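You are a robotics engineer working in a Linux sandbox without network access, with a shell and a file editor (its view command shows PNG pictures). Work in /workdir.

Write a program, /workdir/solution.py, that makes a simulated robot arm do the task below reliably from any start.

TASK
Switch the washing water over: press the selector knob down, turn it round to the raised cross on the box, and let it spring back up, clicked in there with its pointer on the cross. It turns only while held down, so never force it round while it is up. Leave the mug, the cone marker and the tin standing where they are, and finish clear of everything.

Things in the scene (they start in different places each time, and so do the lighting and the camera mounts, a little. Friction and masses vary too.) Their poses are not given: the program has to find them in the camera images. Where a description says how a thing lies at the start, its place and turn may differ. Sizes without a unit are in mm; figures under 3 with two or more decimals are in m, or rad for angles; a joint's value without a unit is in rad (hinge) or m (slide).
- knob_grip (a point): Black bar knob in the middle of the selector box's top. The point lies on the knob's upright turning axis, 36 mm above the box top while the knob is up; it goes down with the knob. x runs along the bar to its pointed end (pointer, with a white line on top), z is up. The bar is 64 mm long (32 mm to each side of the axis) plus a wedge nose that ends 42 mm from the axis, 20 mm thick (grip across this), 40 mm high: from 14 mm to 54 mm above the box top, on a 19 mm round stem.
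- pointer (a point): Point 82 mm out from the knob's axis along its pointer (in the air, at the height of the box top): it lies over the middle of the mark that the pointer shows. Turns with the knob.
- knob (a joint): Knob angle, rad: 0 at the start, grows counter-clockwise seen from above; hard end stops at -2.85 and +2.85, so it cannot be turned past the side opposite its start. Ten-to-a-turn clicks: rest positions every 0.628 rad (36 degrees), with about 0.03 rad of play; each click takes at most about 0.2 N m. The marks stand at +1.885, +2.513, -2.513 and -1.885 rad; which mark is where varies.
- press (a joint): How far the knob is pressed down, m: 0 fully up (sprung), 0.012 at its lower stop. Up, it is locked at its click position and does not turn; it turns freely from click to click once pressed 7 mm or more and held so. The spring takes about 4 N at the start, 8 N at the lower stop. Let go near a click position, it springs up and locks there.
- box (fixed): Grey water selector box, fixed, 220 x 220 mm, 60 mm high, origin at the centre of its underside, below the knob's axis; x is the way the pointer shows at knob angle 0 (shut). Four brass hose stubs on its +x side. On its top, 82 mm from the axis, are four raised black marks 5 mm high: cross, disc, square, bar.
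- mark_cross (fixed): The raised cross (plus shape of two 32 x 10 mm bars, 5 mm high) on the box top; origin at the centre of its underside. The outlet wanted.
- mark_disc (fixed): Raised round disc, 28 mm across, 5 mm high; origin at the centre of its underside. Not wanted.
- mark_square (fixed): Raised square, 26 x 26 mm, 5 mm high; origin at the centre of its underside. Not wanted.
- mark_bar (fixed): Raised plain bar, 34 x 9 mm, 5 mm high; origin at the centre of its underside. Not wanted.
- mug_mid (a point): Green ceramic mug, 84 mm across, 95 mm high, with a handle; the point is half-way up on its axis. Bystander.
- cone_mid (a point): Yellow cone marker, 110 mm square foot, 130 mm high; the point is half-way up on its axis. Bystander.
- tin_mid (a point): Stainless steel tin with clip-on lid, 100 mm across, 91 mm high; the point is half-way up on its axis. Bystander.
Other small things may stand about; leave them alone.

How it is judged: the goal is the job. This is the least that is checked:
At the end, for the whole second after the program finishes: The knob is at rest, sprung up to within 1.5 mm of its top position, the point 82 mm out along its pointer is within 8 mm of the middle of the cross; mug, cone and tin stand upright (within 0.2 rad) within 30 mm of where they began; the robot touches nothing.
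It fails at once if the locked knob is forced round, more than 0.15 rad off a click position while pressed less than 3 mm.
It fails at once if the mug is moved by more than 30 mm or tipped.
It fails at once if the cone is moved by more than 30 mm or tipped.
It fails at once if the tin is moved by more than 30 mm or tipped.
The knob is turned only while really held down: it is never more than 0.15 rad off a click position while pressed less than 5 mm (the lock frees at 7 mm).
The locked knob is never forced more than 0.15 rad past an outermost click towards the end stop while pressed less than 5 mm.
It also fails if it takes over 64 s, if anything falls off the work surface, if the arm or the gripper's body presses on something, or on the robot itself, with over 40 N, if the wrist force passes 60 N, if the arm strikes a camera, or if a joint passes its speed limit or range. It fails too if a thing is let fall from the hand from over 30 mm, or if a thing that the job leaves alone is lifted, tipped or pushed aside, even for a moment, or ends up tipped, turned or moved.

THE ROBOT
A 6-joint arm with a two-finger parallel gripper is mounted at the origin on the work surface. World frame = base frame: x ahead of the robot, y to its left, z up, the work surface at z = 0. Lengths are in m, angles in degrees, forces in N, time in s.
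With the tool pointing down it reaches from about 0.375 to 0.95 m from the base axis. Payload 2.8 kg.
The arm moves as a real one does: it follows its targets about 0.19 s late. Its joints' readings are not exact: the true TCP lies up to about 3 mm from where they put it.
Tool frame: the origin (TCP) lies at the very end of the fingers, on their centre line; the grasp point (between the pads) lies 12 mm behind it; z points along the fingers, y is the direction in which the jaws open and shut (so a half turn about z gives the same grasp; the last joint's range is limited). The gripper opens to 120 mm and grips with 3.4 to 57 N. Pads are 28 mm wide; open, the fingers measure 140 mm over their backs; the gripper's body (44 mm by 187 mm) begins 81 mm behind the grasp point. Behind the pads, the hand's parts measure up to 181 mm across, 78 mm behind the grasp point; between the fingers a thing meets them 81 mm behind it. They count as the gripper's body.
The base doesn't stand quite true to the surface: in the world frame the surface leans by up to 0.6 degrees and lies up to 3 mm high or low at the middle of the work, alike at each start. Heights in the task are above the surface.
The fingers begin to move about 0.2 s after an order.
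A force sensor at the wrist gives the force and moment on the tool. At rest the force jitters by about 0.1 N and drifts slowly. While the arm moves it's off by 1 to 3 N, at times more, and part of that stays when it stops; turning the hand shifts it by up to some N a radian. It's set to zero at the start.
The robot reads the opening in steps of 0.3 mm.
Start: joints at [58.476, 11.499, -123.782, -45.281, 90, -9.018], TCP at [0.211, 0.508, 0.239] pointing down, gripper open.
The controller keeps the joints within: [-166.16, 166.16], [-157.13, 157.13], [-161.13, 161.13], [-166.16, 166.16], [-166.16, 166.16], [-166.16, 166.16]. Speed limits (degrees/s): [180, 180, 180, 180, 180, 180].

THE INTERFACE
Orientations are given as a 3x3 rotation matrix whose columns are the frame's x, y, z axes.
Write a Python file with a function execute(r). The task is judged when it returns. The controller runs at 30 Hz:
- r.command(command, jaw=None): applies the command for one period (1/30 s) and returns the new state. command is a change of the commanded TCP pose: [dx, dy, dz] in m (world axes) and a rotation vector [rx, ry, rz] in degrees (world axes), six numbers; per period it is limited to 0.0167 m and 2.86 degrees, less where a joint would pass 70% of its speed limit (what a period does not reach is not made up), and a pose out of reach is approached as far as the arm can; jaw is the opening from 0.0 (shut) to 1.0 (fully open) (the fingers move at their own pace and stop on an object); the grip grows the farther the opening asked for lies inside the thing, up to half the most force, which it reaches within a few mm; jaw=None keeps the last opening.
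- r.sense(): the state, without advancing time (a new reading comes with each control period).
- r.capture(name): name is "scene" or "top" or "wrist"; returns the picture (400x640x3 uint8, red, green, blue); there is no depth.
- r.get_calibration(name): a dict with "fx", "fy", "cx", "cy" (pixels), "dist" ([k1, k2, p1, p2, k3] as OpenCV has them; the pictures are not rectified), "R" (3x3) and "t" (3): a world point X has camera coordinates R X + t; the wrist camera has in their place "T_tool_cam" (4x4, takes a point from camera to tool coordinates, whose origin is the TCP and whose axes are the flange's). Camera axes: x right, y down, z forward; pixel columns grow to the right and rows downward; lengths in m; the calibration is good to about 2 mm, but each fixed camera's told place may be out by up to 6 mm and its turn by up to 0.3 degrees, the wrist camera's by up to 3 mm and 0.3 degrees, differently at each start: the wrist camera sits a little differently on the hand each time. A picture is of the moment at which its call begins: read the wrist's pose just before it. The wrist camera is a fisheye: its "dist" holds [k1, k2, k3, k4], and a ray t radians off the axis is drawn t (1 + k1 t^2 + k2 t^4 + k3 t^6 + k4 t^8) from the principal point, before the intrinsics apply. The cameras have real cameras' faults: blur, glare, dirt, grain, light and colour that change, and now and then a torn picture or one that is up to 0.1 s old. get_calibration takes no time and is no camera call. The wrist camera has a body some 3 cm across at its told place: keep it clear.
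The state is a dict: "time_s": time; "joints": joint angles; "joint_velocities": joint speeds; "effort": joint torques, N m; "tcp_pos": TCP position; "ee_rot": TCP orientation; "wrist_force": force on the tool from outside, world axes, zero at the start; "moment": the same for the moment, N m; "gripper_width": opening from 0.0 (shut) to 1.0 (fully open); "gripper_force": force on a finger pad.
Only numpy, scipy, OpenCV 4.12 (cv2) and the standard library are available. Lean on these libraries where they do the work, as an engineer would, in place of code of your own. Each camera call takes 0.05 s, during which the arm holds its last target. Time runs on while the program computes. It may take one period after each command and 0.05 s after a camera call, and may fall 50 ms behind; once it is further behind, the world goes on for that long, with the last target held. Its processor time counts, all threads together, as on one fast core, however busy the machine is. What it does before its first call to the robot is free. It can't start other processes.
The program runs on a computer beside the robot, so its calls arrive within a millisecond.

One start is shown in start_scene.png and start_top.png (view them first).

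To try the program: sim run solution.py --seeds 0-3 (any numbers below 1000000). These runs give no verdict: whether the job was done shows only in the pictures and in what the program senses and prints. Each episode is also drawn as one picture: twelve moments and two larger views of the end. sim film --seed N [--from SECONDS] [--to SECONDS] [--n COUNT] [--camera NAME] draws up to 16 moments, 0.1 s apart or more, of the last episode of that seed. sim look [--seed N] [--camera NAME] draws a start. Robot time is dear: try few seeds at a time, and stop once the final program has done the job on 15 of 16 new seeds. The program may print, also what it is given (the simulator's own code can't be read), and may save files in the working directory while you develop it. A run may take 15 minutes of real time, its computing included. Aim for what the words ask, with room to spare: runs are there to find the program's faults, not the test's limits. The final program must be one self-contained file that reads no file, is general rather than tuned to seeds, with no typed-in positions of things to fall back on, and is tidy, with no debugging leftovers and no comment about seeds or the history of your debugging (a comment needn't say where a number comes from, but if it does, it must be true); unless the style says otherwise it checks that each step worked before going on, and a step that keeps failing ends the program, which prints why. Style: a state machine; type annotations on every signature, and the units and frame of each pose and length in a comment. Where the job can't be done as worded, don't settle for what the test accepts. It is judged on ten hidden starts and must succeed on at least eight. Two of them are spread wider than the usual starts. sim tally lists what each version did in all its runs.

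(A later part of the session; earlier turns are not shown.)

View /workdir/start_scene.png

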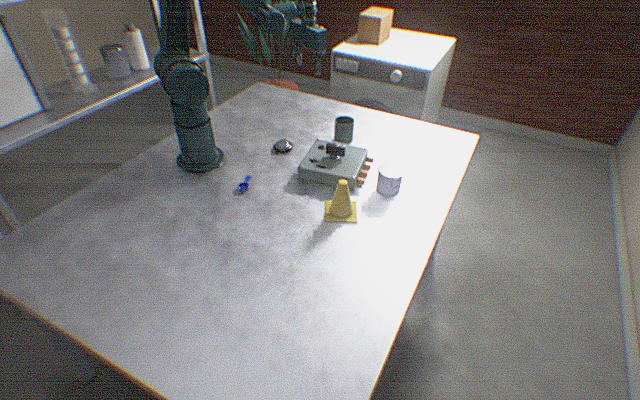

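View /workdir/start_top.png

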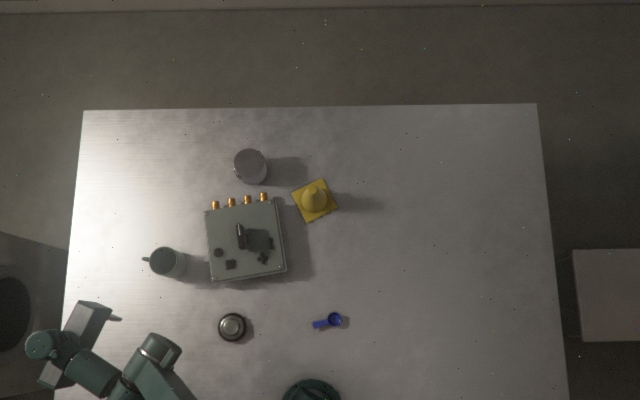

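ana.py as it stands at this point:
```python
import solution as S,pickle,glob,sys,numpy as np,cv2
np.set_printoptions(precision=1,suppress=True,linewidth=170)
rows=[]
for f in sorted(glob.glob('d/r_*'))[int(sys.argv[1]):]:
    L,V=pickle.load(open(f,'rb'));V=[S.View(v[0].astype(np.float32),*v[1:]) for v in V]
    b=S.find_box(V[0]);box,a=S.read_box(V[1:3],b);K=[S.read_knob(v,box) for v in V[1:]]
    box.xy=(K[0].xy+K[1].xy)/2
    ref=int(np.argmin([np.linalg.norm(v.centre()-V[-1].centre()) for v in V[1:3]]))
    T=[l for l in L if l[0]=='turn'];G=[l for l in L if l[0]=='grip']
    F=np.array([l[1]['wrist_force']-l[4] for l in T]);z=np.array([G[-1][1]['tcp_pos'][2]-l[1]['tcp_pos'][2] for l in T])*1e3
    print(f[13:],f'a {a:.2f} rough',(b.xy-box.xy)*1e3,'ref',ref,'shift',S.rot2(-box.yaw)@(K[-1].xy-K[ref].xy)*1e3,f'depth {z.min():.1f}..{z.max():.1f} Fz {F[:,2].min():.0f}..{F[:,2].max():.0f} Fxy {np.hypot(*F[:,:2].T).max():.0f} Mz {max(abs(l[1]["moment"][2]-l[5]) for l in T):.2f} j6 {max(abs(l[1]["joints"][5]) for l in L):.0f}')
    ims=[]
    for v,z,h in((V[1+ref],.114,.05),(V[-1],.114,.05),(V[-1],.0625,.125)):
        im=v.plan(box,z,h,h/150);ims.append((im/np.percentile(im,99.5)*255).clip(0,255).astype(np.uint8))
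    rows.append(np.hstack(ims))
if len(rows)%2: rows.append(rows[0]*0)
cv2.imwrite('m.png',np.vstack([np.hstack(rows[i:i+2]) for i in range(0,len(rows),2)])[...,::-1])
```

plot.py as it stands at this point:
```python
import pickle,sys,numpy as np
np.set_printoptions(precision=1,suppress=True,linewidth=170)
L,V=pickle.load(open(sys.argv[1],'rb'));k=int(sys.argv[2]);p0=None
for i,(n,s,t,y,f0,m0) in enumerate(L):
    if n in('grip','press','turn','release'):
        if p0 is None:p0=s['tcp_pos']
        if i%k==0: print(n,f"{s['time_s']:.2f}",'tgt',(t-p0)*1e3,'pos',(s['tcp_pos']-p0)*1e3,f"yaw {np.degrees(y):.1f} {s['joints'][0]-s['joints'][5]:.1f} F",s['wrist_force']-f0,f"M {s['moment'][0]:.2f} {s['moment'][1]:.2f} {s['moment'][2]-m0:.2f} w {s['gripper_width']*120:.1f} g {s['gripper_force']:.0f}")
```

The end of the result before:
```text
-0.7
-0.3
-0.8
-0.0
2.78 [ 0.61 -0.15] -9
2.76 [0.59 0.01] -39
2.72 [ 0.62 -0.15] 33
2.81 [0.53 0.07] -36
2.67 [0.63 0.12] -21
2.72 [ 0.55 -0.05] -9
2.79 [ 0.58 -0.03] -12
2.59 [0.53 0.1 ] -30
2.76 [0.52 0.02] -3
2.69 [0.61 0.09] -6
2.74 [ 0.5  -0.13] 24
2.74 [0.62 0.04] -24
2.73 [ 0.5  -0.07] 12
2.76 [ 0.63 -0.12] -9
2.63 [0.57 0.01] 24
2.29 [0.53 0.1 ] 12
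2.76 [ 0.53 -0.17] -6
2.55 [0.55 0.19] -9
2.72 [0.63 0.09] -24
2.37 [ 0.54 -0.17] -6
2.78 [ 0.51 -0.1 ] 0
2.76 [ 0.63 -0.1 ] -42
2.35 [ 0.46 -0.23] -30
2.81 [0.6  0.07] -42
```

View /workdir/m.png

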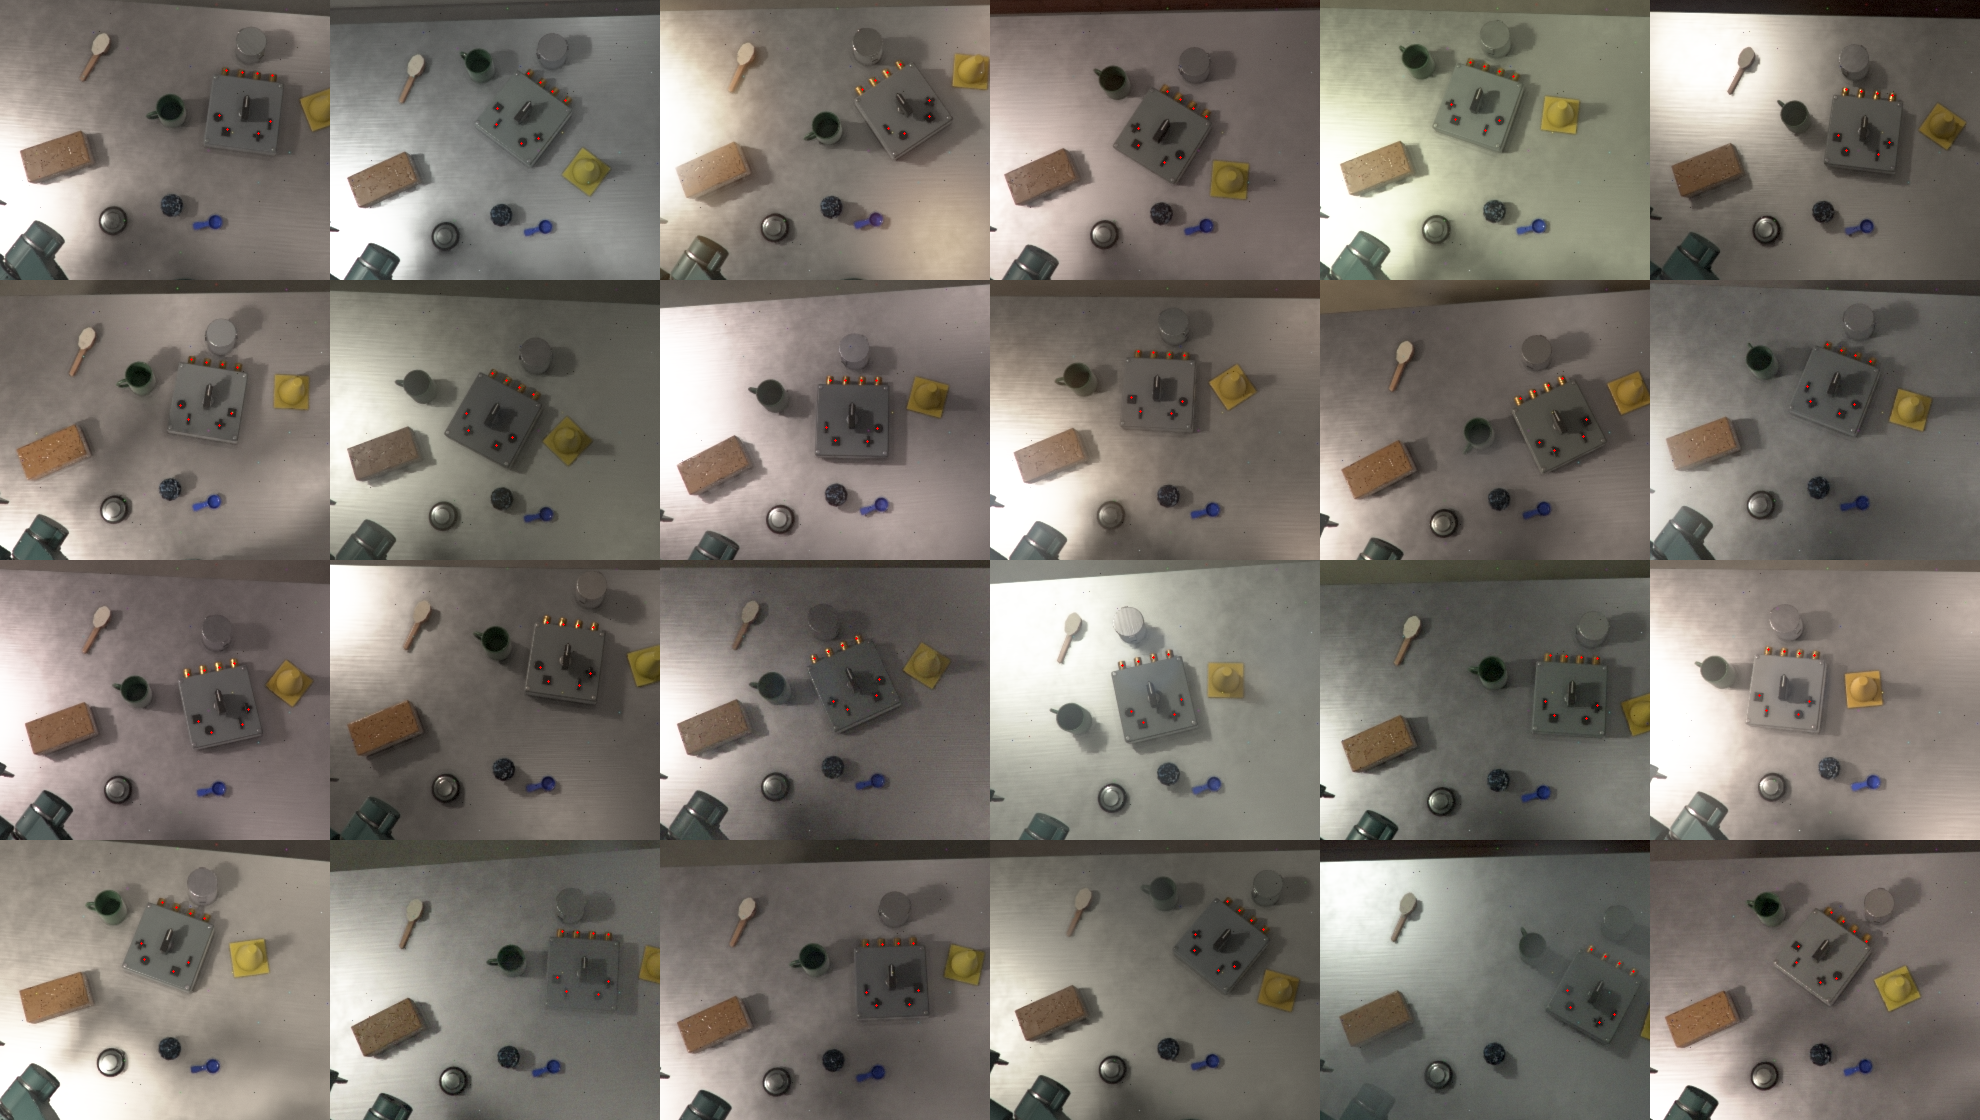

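```bash
cd /workdir; cat solution.py tail.py > dev.py; sim run dev.py --seeds 115,119,122 | grep -v drawn
python3 - <<'E'
s=open('dev.py').read()
s=s.replace("    #INJECT","""    def once(name):
        f=globals()[name];n=[0]
        def g(*a):
            n[0]+=1
            if n[0]==1: raise StepFailed('injected')
            return f(*a)
        globals()[name]=g
    once('find_box');once('read_box')
    st=job.arm.step;hit=[0]
    def step(*a):
        st(*a)
        if cur[0]=='turn' and not hit[0] and abs(job.arm.yaw-job.grip_yaw)>.95: hit[0]=1;job.arm.torque_zero+=1
    job.arm.step=step""")
open('inj.py','w').write(s)
E
sim run inj.py --seeds 102; python3 ana.py -4
```

View /workdir/m.png

```text
seed 115: ran (23.79 s, 0.12 s of it while the program computed)
  peaks (forces smoothed over 0.04 s; joint_speed as a share of its limit): {'wrist_N': 20.26, 'joint_speed': 0.45}
  printed:
    Pointer +0.000 rad off the cross, knob +1.5 mm below its top.
    Done: the knob is up with its pointer on the cross.
    /workdir/d/r_1799215546_0.546_0.002.pkl yaw 25.3 cross 1.88
seed 119: ran (23.88 s, 0.12 s of it while the program computed)
  peaks (forces smoothed over 0.04 s; joint_speed as a share of its limit): {'wrist_N': 31.56, 'joint_speed': 0.45}
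  printed:
    Pointer -0.000 rad off the cross, knob -0.7 mm below its top.
    Done: the knob is up with its pointer on the cross.
    /workdir/d/r_1799215547_0.605_0.099.pkl yaw -14.2 cross 1.88
seed 122: ran (24.37 s, 0.1 s of it while the program computed)
  peaks (forces smoothed over 0.04 s; joint_speed as a share of its limit): {'wrist_N': 21.18, 'joint_speed': 0.45}
  printed:
    Pointer +0.006 rad off the cross, knob -1.7 mm below its top.
    Done: the knob is up with its pointer on the cross.
    /workdir/d/r_1799215547_0.618_-0.108.pkl yaw -40.6 cross 1.88
3 run
seed 102: ran (53.25 s, 0.13 s of it while the program computed)
  peaks (forces smoothed over 0.04 s; joint_speed as a share of its limit): {'wrist_N': 31.1, 'joint_speed': 0.44}
  printed:
    FIND_BOX failed: injected
    SURVEY failed: injected
    TURN failed: the knob resists (-0.98 N m, 21 N)
    SURVEY failed: the arm stopped 2 mm from its goal
    Pointer +0.012 rad off the cross, knob +0.5 mm below its top.
    Done: the knob is up with its pointer on the cross.
    /workdir/d/r_1799215645_0.599_-0.013.pkl yaw -38.5 cross -1.88
seed 102 drawn, picture: /workdir/pics/film_12_102.png
1 run
6_0.546_0.002.pkl a 1.88 rough [-0.   0.7] ref 0 shift [ 0.7 -0. ] depth 12.2..12.3 Fz 14..19 Fxy 9 Mz 0.20 j6 142
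7_0.605_0.099.pkl a 1.88 rough [-8.1  8.8] ref 0 shift [-1.4  0.8] depth 12.1..12.3 Fz 11..28 Fxy 16 Mz 0.20 j6 107
7_0.618_-0.108.pkl a 1.88 rough [-17.5   3.2] ref 0 shift [-0.3  0.1] depth 12.1..12.2 Fz 10..19 Fxy 10 Mz 0.19 j6 114
5_0.599_-0.013.pkl a -1.88 rough [-0.7  2.4] ref 1 shift [-0.6  0. ] depth -93.3..15.2 Fz -2..28 Fxy 16 Mz 1.18 j6 136
```

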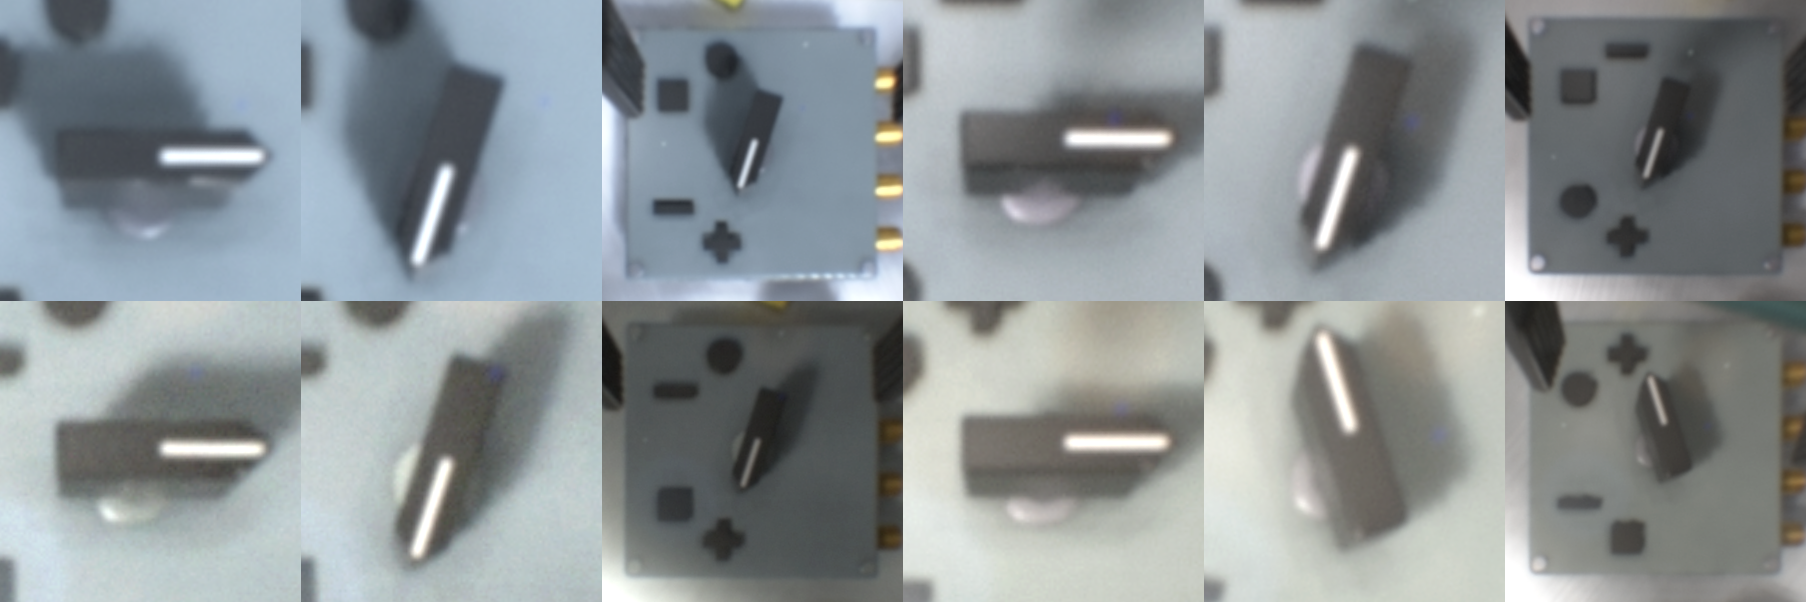

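```bash
cd /workdir; python3 plot.py d/r_*0.605_0.099.pkl 4 | head -60; python3 - <<'E'
import pickle,glob,numpy as np
np.set_printoptions(precision=1,suppress=True,linewidth=170)
L,V=pickle.load(open(glob.glob('d/r_*0.599_-0.013.pkl')[0],'rb'))
for n,s,t,y,f0,m0 in L[::4]:
    if 24<s['time_s']<37: print(n,round(s['time_s'],2),t*1e3,(s['tcp_pos']-t)*1e3,round(np.degrees(y),1),s['joint_velocities'])
E
```

```text
grip 12.20 tgt [-0.  0.  0.] pos [-0.  0. -0.] yaw -14.2 -14.2 F [ 0.   0.3 -0.2] M 0.03 -0.01 -0.01 w 56.1 g 0
grip 12.33 tgt [-0.  0.  0.] pos [-0.  0. -0.] yaw -14.2 -14.2 F [ 0.1 -0.   0. ] M 0.02 -0.00 -0.00 w 56.1 g 0
grip 12.47 tgt [-0.  0.  0.] pos [-0.   0.1 -0. ] yaw -14.2 -14.2 F [-0.1 -0.1 -0.1] M 0.02 -0.01 0.00 w 56.1 g 0
grip 12.60 tgt [-0.  0.  0.] pos [-0.   0.  -0.1] yaw -14.2 -14.2 F [-0.2  0.   0. ] M 0.02 -0.01 0.00 w 46.3 g 0
grip 12.73 tgt [-0.  0.  0.] pos [-0. -0. -0.] yaw -14.2 -14.2 F [-0.1  0.4 -0.2] M -0.03 0.01 0.05 w 19.9 g 28
grip 12.87 tgt [-0.  0.  0.] pos [-0. -0. -0.] yaw -14.2 -14.2 F [-0.3  0.1  0.1] M -0.03 0.04 0.01 w 19.9 g 28
grip 13.00 tgt [-0.  0.  0.] pos [-0. -0. -0.] yaw -14.2 -14.2 F [-0.3  0.3  0.2] M -0.03 0.05 0.01 w 19.9 g 28
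grip 13.13 tgt [-0.  0.  0.] pos [-0. -0. -0.] yaw -14.2 -14.2 F [-0.2  0.4  0.2] M -0.03 0.06 0.01 w 19.9 g 28
press 13.27 tgt [-0.  0. -1.] pos [-0.1 -0.  -0.1] yaw -14.2 -14.2 F [-0.2  0.1  0.3] M -0.03 0.06 0.01 w 19.9 g 28
press 13.40 tgt [-0.   0.  -2.1] pos [ 0.  -0.  -0.6] yaw -14.2 -14.2 F [-2.8 -0.2  3.8] M -0.06 0.63 0.01 w 19.9 g 28
press 13.53 tgt [-0.   0.  -3.2] pos [ 0.  -0.  -1.7] yaw -14.2 -14.2 F [-2.9  0.   3.8] M -0.06 0.68 0.01 w 19.9 g 28
press 13.67 tgt [-0.1  0.  -4.2] pos [-0.  -0.  -2.8] yaw -14.2 -14.2 F [-3.  -0.5  4.7] M -0.08 0.71 0.01 w 19.9 g 28
press 13.80 tgt [-0.1  0.  -5.3] pos [ 0.  -0.  -3.8] yaw -14.2 -14.2 F [-3.3 -0.1  5.3] M -0.09 0.78 0.01 w 19.9 g 28
press 13.93 tgt [-0.1  0.  -6.4] pos [ 0.  -0.  -4.9] yaw -14.2 -14.2 F [-2.9  0.1  5.6] M -0.08 0.85 0.01 w 19.9 g 28
press 14.07 tgt [-0.1  0.  -7.4] pos [-0.  -0.  -5.9] yaw -14.2 -14.2 F [-3.7 -0.7  5.9] M -0.10 0.92 0.01 w 19.9 g 28
press 14.20 tgt [-0.2  0.  -8.5] pos [ 0.  -0.1 -6.9] yaw -14.2 -14.2 F [-4.5 -0.4  6.3] M -0.12 0.99 -0.00 w 19.9 g 28
press 14.33 tgt [-0.2  0.  -9.6] pos [ 0.  -0.1 -7.9] yaw -14.2 -14.2 F [-4.7 -0.   6.5] M -0.12 1.05 0.01 w 19.9 g 28
press 14.47 tgt [ -0.2   0.  -10.6] pos [ 0.  -0.1 -8.9] yaw -14.2 -14.2 F [-4.5 -0.2  7.3] M -0.12 1.12 0.01 w 19.9 g 28
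press 14.60 tgt [ -0.3   0.  -11.3] pos [ -0.   -0.1 -10. ] yaw -14.2 -14.2 F [-5.1 -0.3  7.1] M -0.13 1.17 0.01 w 19.9 g 28
press 14.73 tgt [ -0.3   0.  -11.6] pos [ -0.   -0.1 -10.7] yaw -14.2 -14.2 F [-5.3 -0.6  7.7] M -0.13 1.22 0.01 w 19.9 g 28
press 14.87 tgt [ -0.4   0.  -11.8] pos [ -0.   -0.1 -11.1] yaw -14.2 -14.2 F [-5.4 -0.5  8. ] M -0.14 1.26 0.01 w 19.9 g 28
press 15.00 tgt [ -0.4   0.  -12.1] pos [ -0.   -0.1 -11.3] yaw -14.2 -14.2 F [-5.3 -0.4  8.1] M -0.13 1.30 0.01 w 19.9 g 28
press 15.13 tgt [ -0.5   0.  -12.4] pos [ -0.   -0.1 -11.5] yaw -14.2 -14.2 F [-5.1 -0.5  8.1] M -0.13 1.21 0.01 w 19.9 g 28
press 15.27 tgt [ -0.5   0.  -12.6] pos [ -0.1  -0.1 -11.7] yaw -14.2 -14.2 F [-4.6 -0.5  7.9] M -0.13 1.11 0.01 w 19.9 g 28
press 15.40 tgt [ -0.6   0.  -12.9] pos [ -0.1  -0.1 -11.9] yaw -14.2 -14.2 F [-4.4 -0.4  8.1] M -0.13 1.11 0.01 w 19.9 g 28
press 15.53 tgt [ -0.6   0.  -13.2] pos [ -0.1  -0.1 -12.2] yaw -14.2 -14.2 F [-4.8 -0.4  9.1] M -0.14 1.16 0.01 w 19.9 g 28
press 15.67 tgt [ -0.6   0.  -13.4] pos [ -0.   -0.1 -12.2] yaw -14.2 -14.2 F [-6.5 -0.7 11.2] M -0.17 1.58 0.01 w 19.9 g 28
press 15.80 tgt [ -0.7   0.  -13.6] pos [  0.   -0.1 -12.2] yaw -14.2 -14.2 F [-7.8 -0.5 13.6] M -0.19 1.91 0.01 w 19.9 g 28
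turn 15.93 tgt [ -0.8   0.  -13.6] pos [  0.   -0.1 -12.2] yaw -14.2 -14.2 F [-8.1 -0.6 14.2] M -0.20 2.02 0.00 w 19.9 g 28
turn 16.07 tgt [ -0.9   0.  -13.5] pos [  0.   -0.1 -12.2] yaw -13.3 -14.2 F [-7.9 -0.7 13.7] M -0.19 1.95 -0.01 w 19.9 g 28
turn 16.20 tgt [ -1.    0.  -13.5] pos [ -0.   -0.1 -12.2] yaw -9.5 -13.3 F [-6.7 -0.9 13.5] M -0.16 1.85 -0.03 w 19.9 g 28
turn 16.33 tgt [ -1.    0.  -13.5] pos [ -0.    0.  -12.2] yaw -3.7 -10.3 F [-7.3  0.3 13.4] M -0.09 1.76 -0.11 w 19.9 g 28
turn 16.47 tgt [ -1.1   0.  -13.5] pos [ -0.    0.2 -12.2] yaw 2.3 -5.3 F [-6.  -0.2 13.7] M 0.00 1.66 -0.18 w 19.9 g 28
turn 16.60 tgt [ -1.2   0.  -13.5] pos [ -0.    0.3 -12.2] yaw 8.3 0.4 F [-6.3  1.2 12.2] M 0.09 1.54 -0.13 w 19.9 g 28
turn 16.73 tgt [ -1.2   0.  -13.5] pos [ -0.1   0.5 -12.2] yaw 14.3 6.4 F [-4.9  0.4 11.8] M 0.19 1.40 0.03 w 19.9 g 28
turn 16.87 tgt [ -1.3   0.  -13.5] pos [ -0.1   0.7 -12.2] yaw 20.3 12.4 F [-5.7  2.  12.2] M 0.29 1.32 0.13 w 19.9 g 28
turn 17.00 tgt [ -1.3   0.  -13.6] pos [ -0.1   0.8 -12.2] yaw 26.3 18.4 F [-5.8  1.7 11.2] M 0.38 1.38 0.05 w 19.9 g 28
turn 17.13 tgt [ -1.4   0.1 -13.6] pos [ -0.2   1.  -12.2] yaw 32.3 24.3 F [-4.7  2.2 12.1] M 0.48 1.47 -0.09 w 19.9 g 28
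turn 17.27 tgt [ -1.4   0.1 -13.6] pos [ -0.3   1.1 -12.2] yaw 38.3 30.3 F [-5.7  2.2 12.9] M 0.58 1.64 -0.19 w 19.9 g 28
turn 17.40 tgt [ -1.5   0.1 -13.6] pos [ -0.4   1.3 -12.2] yaw 44.3 36.3 F [-6.8  3.2 12.5] M 0.65 1.78 -0.14 w 19.9 g 28
turn 17.53 tgt [ -1.6   0.1 -13.6] pos [ -0.5   1.4 -12.2] yaw 50.3 42.4 F [-7.   4.  13.5] M 0.71 1.93 0.02 w 19.9 g 28
turn 17.67 tgt [ -1.6   0.1 -13.6] pos [ -0.6   1.6 -12.2] yaw 56.3 48.4 F [-8.4  5.  14.3] M 0.78 2.12 0.11 w 19.9 g 28
turn 17.80 tgt [ -1.7   0.2 -13.5] pos [ -0.8   1.7 -12.3] yaw 62.3 54.4 F [-8.4  4.8 17.2] M 0.84 2.32 0.05 w 19.9 g 28
turn 17.93 tgt [ -1.8   0.2 -13.5] pos [ -0.9   1.8 -12.3] yaw 68.3 60.4 F [-10.8   4.6  17.8] M 0.89 2.59 -0.09 w 19.9 g 29
turn 18.07 tgt [ -2.    0.3 -13.4] pos [ -1.1   1.9 -12.3] yaw 74.3 66.3 F [-10.4   4.2  20.6] M 0.94 2.88 -0.19 w 19.9 g 29
turn 18.20 tgt [ -2.1   0.3 -13.3] pos [ -1.2   1.9 -12.3] yaw 80.3 72.3 F [-12.5   3.9  21.8] M 0.96 3.17 -0.14 w 19.9 g 29
turn 18.33 tgt [ -2.2   0.3 -13.2] pos [ -1.4   1.9 -12.3] yaw 86.3 78.4 F [-13.4   4.6  23.8] M 0.96 3.39 0.01 w 19.9 g 29
turn 18.47 tgt [ -2.4   0.4 -13. ] pos [ -1.6   2.  -12.3] yaw 91.4 84.4 F [-13.8   3.9  24.5] M 0.97 3.61 0.12 w 19.9 g 29
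turn 18.60 tgt [ -2.6   0.4 -12.9] pos [ -1.7   2.  -12.4] yaw 93.6 89.5 F [-14.6   4.4  26.7] M 0.96 3.78 0.07 w 19.9 g 29
turn 18.73 tgt [ -2.7   0.4 -12.7] pos [ -1.8   2.  -12.4] yaw 93.8 92.4 F [-14.    5.1  26.7] M 0.95 3.80 0.02 w 19.9 g 29
turn 18.87 tgt [ -2.9   0.5 -12.5] pos [ -1.9   2.  -12.3] yaw 93.8 93.5 F [-14.    4.7  27.1] M 0.96 3.67 -0.01 w 19.9 g 29
turn 19.00 tgt [ -3.1   0.5 -12.3] pos [ -1.9   2.  -12.4] yaw 93.8 93.7 F [-13.2   4.7  26.7] M 0.97 3.49 -0.02 w 19.9 g 29
turn 19.13 tgt [ -3.2   0.6 -12.1] pos [ -1.9   2.  -12.4] yaw 93.8 93.8 F [-12.5   4.9  26.3] M 0.98 3.31 -0.02 w 19.9 g 29
release 19.27 tgt [ -3.2   0.6 -12.1] pos [ -2.    2.  -12.4] yaw 93.8 93.8 F [-11.9   5.   26.3] M 0.99 3.15 -0.02 w 19.9 g 29
release 19.40 tgt [ -3.2   0.6 -12.1] pos [ -4.3  -1.  -15.8] yaw 93.8 93.7 F [-0.8 -2.3 -0.3] M -0.20 0.04 -0.00 w 29.6 g 0
release 19.53 tgt [ -3.2   0.6 -12.1] pos [ -3.9  -0.6 -14.8] yaw 93.8 93.7 F [ 0.3  0.  -0.2] M -0.08 -0.04 -0.02 w 53.5 g 0
release 19.67 tgt [ -3.2   0.6 -11.5] pos [ -3.5  -0.3 -14.3] yaw 93.8 93.8 F [1.7 0.6 0.7] M -0.03 -0.09 0.00 w 55.8 g 0
release 19.80 tgt [-3.2  0.6 -4.1] pos [ -3.2  -0.1 -12.7] yaw 93.8 93.8 F [1.1 0.4 0. ] M -0.01 -0.04 -0.00 w 56.1 g 0
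release 19.93 tgt [-3.2  0.6 13.1] pos [-3.9 -0.1 -6.7] yaw 93.8 93.8 F [-0.7  1.  -0.4] M 0.00 0.00 -0.01 w 56.1 g 0
release 20.07 tgt [-3.2  0.6 33.1] pos [-3.5 -0.   8.4] yaw 93.8 93.8 F [ 1.1  0.4 -0.6] M 0.01 0.00 -0.01 w 56.1 g 0
turn 24.07 [597.4 -13.4  72.7] [ 1.  -0.5  1.1] -83.4 [-0.  -0.  -0.  -0.   0.1 44.3]
turn 24.2 [597.3 -13.4  72.7] [ 1.  -0.6  1.1] -89.4 [ 0.   0.1  0.  -0.1 -0.2 44.8]
turn 24.33 [597.2 -13.4  72.8] [ 1.  -0.6  1. ] -95.4 [ 0.  -0.1 -0.   0.  -0.  45.2]
turn 24.47 [597.1 -13.4  72.9] [ 1.  -0.6  0.9] -101.4 [ 0.  -0.1 -0.  -0.1  0.1 45.4]
turn 24.6 [596.9 -13.4  73. ] [ 1.  -0.6  0.8] -101.2 [-0.1  0.  -0.1 -0.1 -0.  25.7]
turn 24.73 [596.8 -13.4  73.1] [ 1.1 -0.5  0.7] -99.0 [-0.1  0.  -0.  -0.1  0.   1.6]
turn 24.87 [596.7 -13.4  73.1] [ 1.2 -0.5  0.6] -93.8 [ -0.    0.1   0.1   0.   -0.  -20.4]
turn 25.0 [596.6 -13.4  73.2] [ 1.4 -0.6  0.5] -87.8 [ -0.   -0.    0.1  -0.1  -0.  -37.5]
turn 25.13 [596.5 -13.4  73.3] [ 1.5 -0.6  0.4] -81.8 [  0.1  -0.   -0.   -0.2  -0.  -43.4]
turn 25.27 [596.5 -13.4  73.3] [ 1.6 -0.6  0.5] -76.7 [  0.1   0.    0.1  -0.3   0.1 -43. ]
turn 25.4 [596.4 -13.4  73.4] [ 1.8 -0.5  0.5] -74.5 [  0.    0.   -0.1  -0.1   0.1 -31. ]
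turn 25.53 [596.4 -13.4  73.4] [ 1.8 -0.6  0.4] -74.3 [ -0.3  -0.2  -0.1  -0.1   0.6 -13.5]
turn 25.67 [596.3 -13.4  73.4] [ 1.9 -0.6  0.4] -74.3 [ 0.1  0.  -0.1  0.  -0.  -4. ]
turn 25.8 [596.3 -13.4  73.4] [ 1.9 -0.6  0.4] -74.3 [-0.  -0.  -0.1 -0.1  0.  -1. ]
turn 25.93 [596.3 -13.4  73.4] [ 1.9 -0.5  0.4] -74.3 [ 0.2  0.1 -0.  -0.1  0.1 -0.2]
turn 26.07 [596.3 -13.4  73.4] [ 1.9 -0.5  0.4] -74.3 [ 0.  -0.1  0.   0.2 -0.  -0.1]
turn 26.2 [596.3 -13.4  73.4] [-0.6  0.  -2.3] -74.3 [-0.3  0.8 -3.5  2.6  0.1 -0.4]
turn 26.33 [596.3 -13.4  73.4] [-0.6 -0.  -1.8] -74.3 [-0.3  1.  -1.6  1.2 -0.1 -0.3]
turn 26.47 [596.3 -13.4  74.1] [-0.3 -0.1 -2.1] -74.3 [-0.2  0.3 -0.3  0.3 -0.1 -0.2]
turn 26.6 [596.3 -13.4  81.5] [-0.6 -0.  -9.4] -74.3 [-0.4 -3.2 -0.1  3.9 -0.4 -0.1]
turn 26.73 [596.3 -13.4  98.8] [ -0.9  -0.  -20.4] -74.3 [ -0.2 -12.5   0.1  11.9  -0.1  -0.1]
turn 26.87 [596.3 -13.4 119.1] [ -0.3  -0.  -25.2] -74.3 [  0.  -19.8   0.   18.8  -0.1  -0. ]
turn 27.0 [596.3 -13.4 139.4] [ -1.1   0.1 -26.9] -74.3 [ -0.1 -21.   -0.1  22.3  -0.1   0.2]
turn 27.13 [596.3 -13.4 159.5] [ -3.8   0.6 -28.8] -74.3 [ -0.1 -20.9   0.5  24.   -0.2   0. ]
turn 27.27 [596.3 -13.4 174.8] [ -4.    0.6 -24.4] -74.3 [  0.  -19.2   4.   22.1   0.2  -0. ]
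turn 27.4 [596.3 -13.4 179.8] [ -3.6   0.6 -12.7] -74.3 [  0.1 -12.4   3.4  15.2   0.   -0. ]
turn 27.53 [596.3 -13.4 180. ] [-2.1  0.3 -4. ] -74.3 [ 0.1 -3.5  2.6  5.8  0.1  0. ]
turn 27.67 [596.3 -13.4 180. ] [-1.6  0.2 -2. ] -74.3 [ 0.1 -0.4  1.   1.7  0.2 -0.1]
turn 27.8 [596.3 -13.4 180. ] [-1.   0.1 -1.3] -74.3 [ 0.  -0.3  0.5  0.3 -0.1  0. ]
turn 27.93 [596.3 -13.4 180. ] [-0.6  0.  -0.8] -74.3 [ 0.1 -0.1  0.2  0.1  0.2  0. ]
survey 28.07 [595.8 -13.4 179.4] [ 0.1 -0.   0.1] -74.3 [-0.  -0.   0.2  0.   0.  -0. ]
survey 28.2 [595.9 -13.4 179.4] [ 0.2 -0.1  0.3] -75.1 [ 0.  -0.1  0.1  0.  -0.  -0.1]
survey 28.33 [596.3 -13.3 179.5] [-0.2 -0.2  0.3] -80.4 [ 0.1  0.   0.1  0.1 -0.  17.2]
survey 28.47 [597.1 -13.1 179.7] [-0.6 -0.4  0.5] -90.1 [ 0.1 -0.   0.7  0.6  0.  48.2]
survey 28.6 [598.  -12.9 179.8] [-0.6 -0.8  0.9] -100.5 [-0.  -0.   1.   0.8 -0.  69.5]
survey 28.73 [598.6 -12.8 180. ] [-0.3 -1.1  1.6] -108.4 [ 0.1 -0.1  1.1  0.7  0.1 70.5]
survey 28.87 [598.9 -12.7 180. ] [ 0.3 -1.3  2.2] -111.0 [-0.   0.   0.7  0.5 -0.1 46.4]
survey 29.0 [598.9 -12.7 180. ] [ 0.7 -1.3  2.5] -111.1 [ 0.1  0.   0.2  0.1 -0.  17.8]
survey 29.13 [598.9 -12.7 180. ] [ 0.8 -1.4  2.6] -111.1 [ 0.  -0.  -0.  -0.2 -0.1  5.3]
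survey 29.27 [598.9 -12.7 180. ] [ 0.8 -1.4  2.6] -111.1 [-0.1 -0.1  0.1 -0.1 -0.   1.4]
survey 29.4 [598.9 -12.7 180. ] [ 0.8 -1.4  2.6] -111.1 [-0.1  0.   0.1 -0.   0.   0.4]
survey 29.53 [599.8 -14.1 182.6] [-0.2  0.  -0.7] -111.2 [-0.1  1.  -0.2  0.3 -0.1  0. ]
survey 29.67 [599.6 -13.9 182.1] [-0.3 -0.2 -1.2] -111.2 [-0.   0.5  0.7  0.9  0.1  0. ]
survey 29.8 [599.1 -13.1 180.8] [ 0.1 -0.4 -0.4] -111.2 [ 1.   0.6 -0.2  0.1  0.1  0. ]
survey 29.93 [598.9 -12.7 180. ] [ 0.1  0.3 -0.8] -111.1 [0.6 1.  0.  0.1 0.  0.1]
survey 30.07 [598.9 -12.7 180. ] [-0.1  1.  -1.6] -111.1 [ 0.3  0.3  0.1  0.1  0.  -0.1]
survey 30.2 [598.9 -12.7 180. ] [ 0.5  1.1 -1.3] -111.1 [ 0.1 -0.2  0.1 -1.6  0.1 -0.2]
survey 30.33 [598.9 -12.7 180. ] [ 0.9  1.1 -1. ] -111.1 [-0.  -0.  -0.4 -0.9 -0.   0.2]
survey 30.47 [598.9 -12.7 180. ] [-0.   1.3 -1.7] -111.1 [ 0.   0.1 -0.7 -0.  -0.2  0. ]
survey 30.6 [598.8 -11.4 178.2] [-0. -0.  0.] -111.0 [-0.1  0.  -1.  -2.3  0.  -0.1]
survey 30.73 [598.8 -11.8 178.7] [-0.4  0.4 -0.7] -111.1 [-0.1 -0.  -0.6 -1.  -0.1 -0. ]
survey 30.87 [598.9 -12.5 179.7] [-0.5  1.1 -1.7] -111.1 [ 0.1 -0.   0.   0.   0.1  0.1]
survey 31.0 [598.9 -12.7 180. ] [-0.5  1.3 -2. ] -111.1 [ 0.1 -0.1 -0.1  0.   0.   0. ]
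survey 31.13 [598.9 -12.7 180. ] [-0.5  1.4 -2. ] -111.1 [ 0.  -0.   0.1 -0.  -0.1  0.1]
survey 31.27 [598.9 -12.7 180. ] [-0.5  1.4 -2. ] -111.1 [ 0.1  0.  -0.2  0.1  0.   0. ]
survey 31.4 [598.9 -12.7 180. ] [-0.5  1.4 -2. ] -111.1 [-0.1  0.   0.1  0.1  0.2 -0.1]
survey 31.53 [598.9 -12.7 180. ] [-0.6  1.4 -1.6] -111.1 [ 0.1 -0.9  0.2  0.7  0.1  0.1]
survey 31.67 [598.3 -11.3 178.4] [ 0.  -0.   0.7] -111.1 [ 0.1 -0.3  0.2 -0.1  0.  -0. ]
survey 31.8 [598.3 -11.4 178.5] [ 0.1 -0.7  0.9] -112.6 [-0.4 -0.2  0.1  0.   0.1  0.3]
survey 31.93 [598.4 -11.7 178.8] [-0.  -0.8  0.8] -119.3 [-0.1 -0.2  0.1 -0.1  0.  24. ]
survey 32.07 [598.6 -12.1 179.3] [-0.1 -0.7  0.6] -129.6 [-0.3 -0.3  0.  -0.1 -0.  55.5]
survey 32.2 [598.8 -12.5 179.7] [-0.7 -0.5  0. ] -139.4 [-0.3 -0.3  0.1  0.5  0.  71. ]
survey 32.33 [598.9 -12.7 180. ] [-1.1 -0.6 -0.1] -144.7 [-0.1 -0.3 -0.1  0.5 -0.  60.8]
survey 32.47 [598.9 -12.7 180. ] [-1.3 -0.8 -0.1] -145.5 [-0.  -0.2 -0.   0.4 -0.2 30.4]
survey 32.6 [598.9 -12.7 180. ] [-1.3 -0.8 -0. ] -145.5 [-0.  -0.2 -0.   0.2  0.   9.6]
survey 32.73 [598.9 -12.7 180. ] [-1.4 -0.9 -0.1] -145.5 [-0.1 -0.1  0.1  0.1  0.   2.5]
survey 32.87 [598.9 -12.7 180. ] [-1.3 -0.9  0. ] -145.5 [-0.   0.1  1.1  0.1  0.1  0.6]
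survey 33.0 [598.9 -12.7 180. ] [-0.2 -1.1  0.9] -145.5 [-0.1  0.1  0.2 -0.  -0.2  0.2]
survey 33.28 [598.6 -13.8 180.9] [ 0.3 -0.1  0.3] -145.3 [-0.1  0.   0.   0.  -0.   0. ]
survey 33.42 [598.6 -13.8 180.8] [ 0.4 -0.1  0.3] -141.4 [ -0.2   0.    0.1   0.    0.  -12.6]
survey 33.55 [598.6 -13.7 180.8] [ 0.4 -0.1  0.4] -132.3 [ -0.   -0.    0.    0.   -0.  -40.6]
survey 33.68 [598.7 -13.7 180.7] [ 0.4 -0.2  0.4] -121.8 [ -0.2   0.   -0.1  -0.1  -0.1 -66.2]
survey 33.82 [598.7 -13.6 180.7] [ 0.4 -0.3  0.5] -111.2 [  0.1  -0.   -0.1  -0.    0.  -75.8]
survey 33.95 [598.7 -13.6 180.6] [ 0.4 -0.3  0.6] -100.6 [ -0.   -0.    0.1  -0.1   0.  -78.5]
survey 34.08 [598.7 -13.5 180.6] [ 0.3 -0.4  0.6] -90.0 [ -0.    0.    0.   -0.   -0.  -79.1]
survey 34.22 [598.7 -13.4 180.5] [ 0.3 -0.5  0.6] -79.4 [  0.    0.1   0.   -0.1   0.1 -79.4]
survey 34.35 [598.7 -13.4 180.5] [ 0.3 -0.6  0.7] -68.8 [  0.1   0.1  -0.   -0.   -0.1 -79.4]
survey 34.48 [598.7 -13.3 180.4] [ 0.3 -0.6  0.8] -58.2 [  0.1   0.    0.1  -0.1  -0.1 -79.4]
survey 34.62 [598.8 -13.2 180.4] [ 0.2 -0.7  0.8] -47.6 [ -0.1  -0.   -0.    0.1  -0.  -79.4]
survey 34.75 [598.8 -13.2 180.3] [ 0.3 -0.8  0.8] -37.0 [ -0.2   0.1  -0.   -0.   -0.  -79.4]
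survey 34.88 [598.8 -13.1 180.3] [ 0.3 -0.8  0.9] -26.4 [ -0.2   0.    0.1   0.2  -0.1 -79.2]
survey 35.02 [598.8 -13.  180.2] [ 0.2 -0.9  1. ] -15.8 [  0.1   0.    0.    0.1  -0.  -79.3]
survey 35.15 [598.8 -13.  180.2] [ 0.2 -1.   1. ] -5.2 [ -0.    0.   -0.    0.    0.1 -79.4]
survey 35.28 [598.8 -12.9 180.1] [ 0.2 -1.   1. ] 5.4 [ -0.1   0.1  -0.1  -0.    0.  -79.4]
survey 35.42 [598.8 -12.8 180.1] [ 0.2 -1.1  1.1] 15.9 [ -0.   -0.   -0.   -0.   -0.  -79.5]
survey 35.55 [598.9 -12.8 180. ] [ 0.2 -1.2  1.2] 26.2 [  0.   -0.    0.1  -0.   -0.1 -78.9]
survey 35.68 [598.9 -12.7 180. ] [ 0.6 -1.2  1.5] 32.9 [ -0.1  -0.3   0.5  -0.2  -0.2 -68.6]
survey 35.82 [598.9 -12.7 180. ] [ 0.7 -1.3  1.6] 34.5 [ -0.1  -0.    0.    0.    0.  -38.9]
survey 35.95 [598.9 -12.7 180. ] [ 0.7 -1.3  1.6] 34.5 [ -0.2   0.   -0.    0.1  -0.  -13.8]
survey 36.08 [598.9 -12.7 180. ] [ 0.7 -1.3  1.6] 34.5 [-0.   0.1 -0.1 -0.   0.1 -4. ]
survey 36.22 [598.9 -12.7 180. ] [ 0.7 -1.3  1.7] 34.5 [ 0.  -0.   0.   0.1  0.1 -1. ]
survey 36.35 [598.9 -12.7 180. ] [ 0.7 -1.3  1.6] 34.5 [-0.  -0.1  0.1 -0.1 -0.  -0.2]
survey 36.48 [599.6 -14.  181.7] [-0. -0. -0.] 34.3 [ 0.  -0.2  0.3  1.6 -0.1 -0.1]
survey 36.62 [599.4 -13.6 181.2] [ 0.2 -0.4  0.5] 34.4 [ 0.1 -0.1  0.4 -0.1 -0.1 -0. ]
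survey 36.75 [599.  -12.9 180.3] [ 0.6 -1.1  1.3] 34.5 [ 0.   0.1  0.4 -0.5 -0.1 -0.1]
survey 36.88 [598.9 -12.7 180. ] [ 0.3 -0.3  0.1] 34.5 [ 0.8  0.8  0.3 -0.3 -0.1 -0.1]
```

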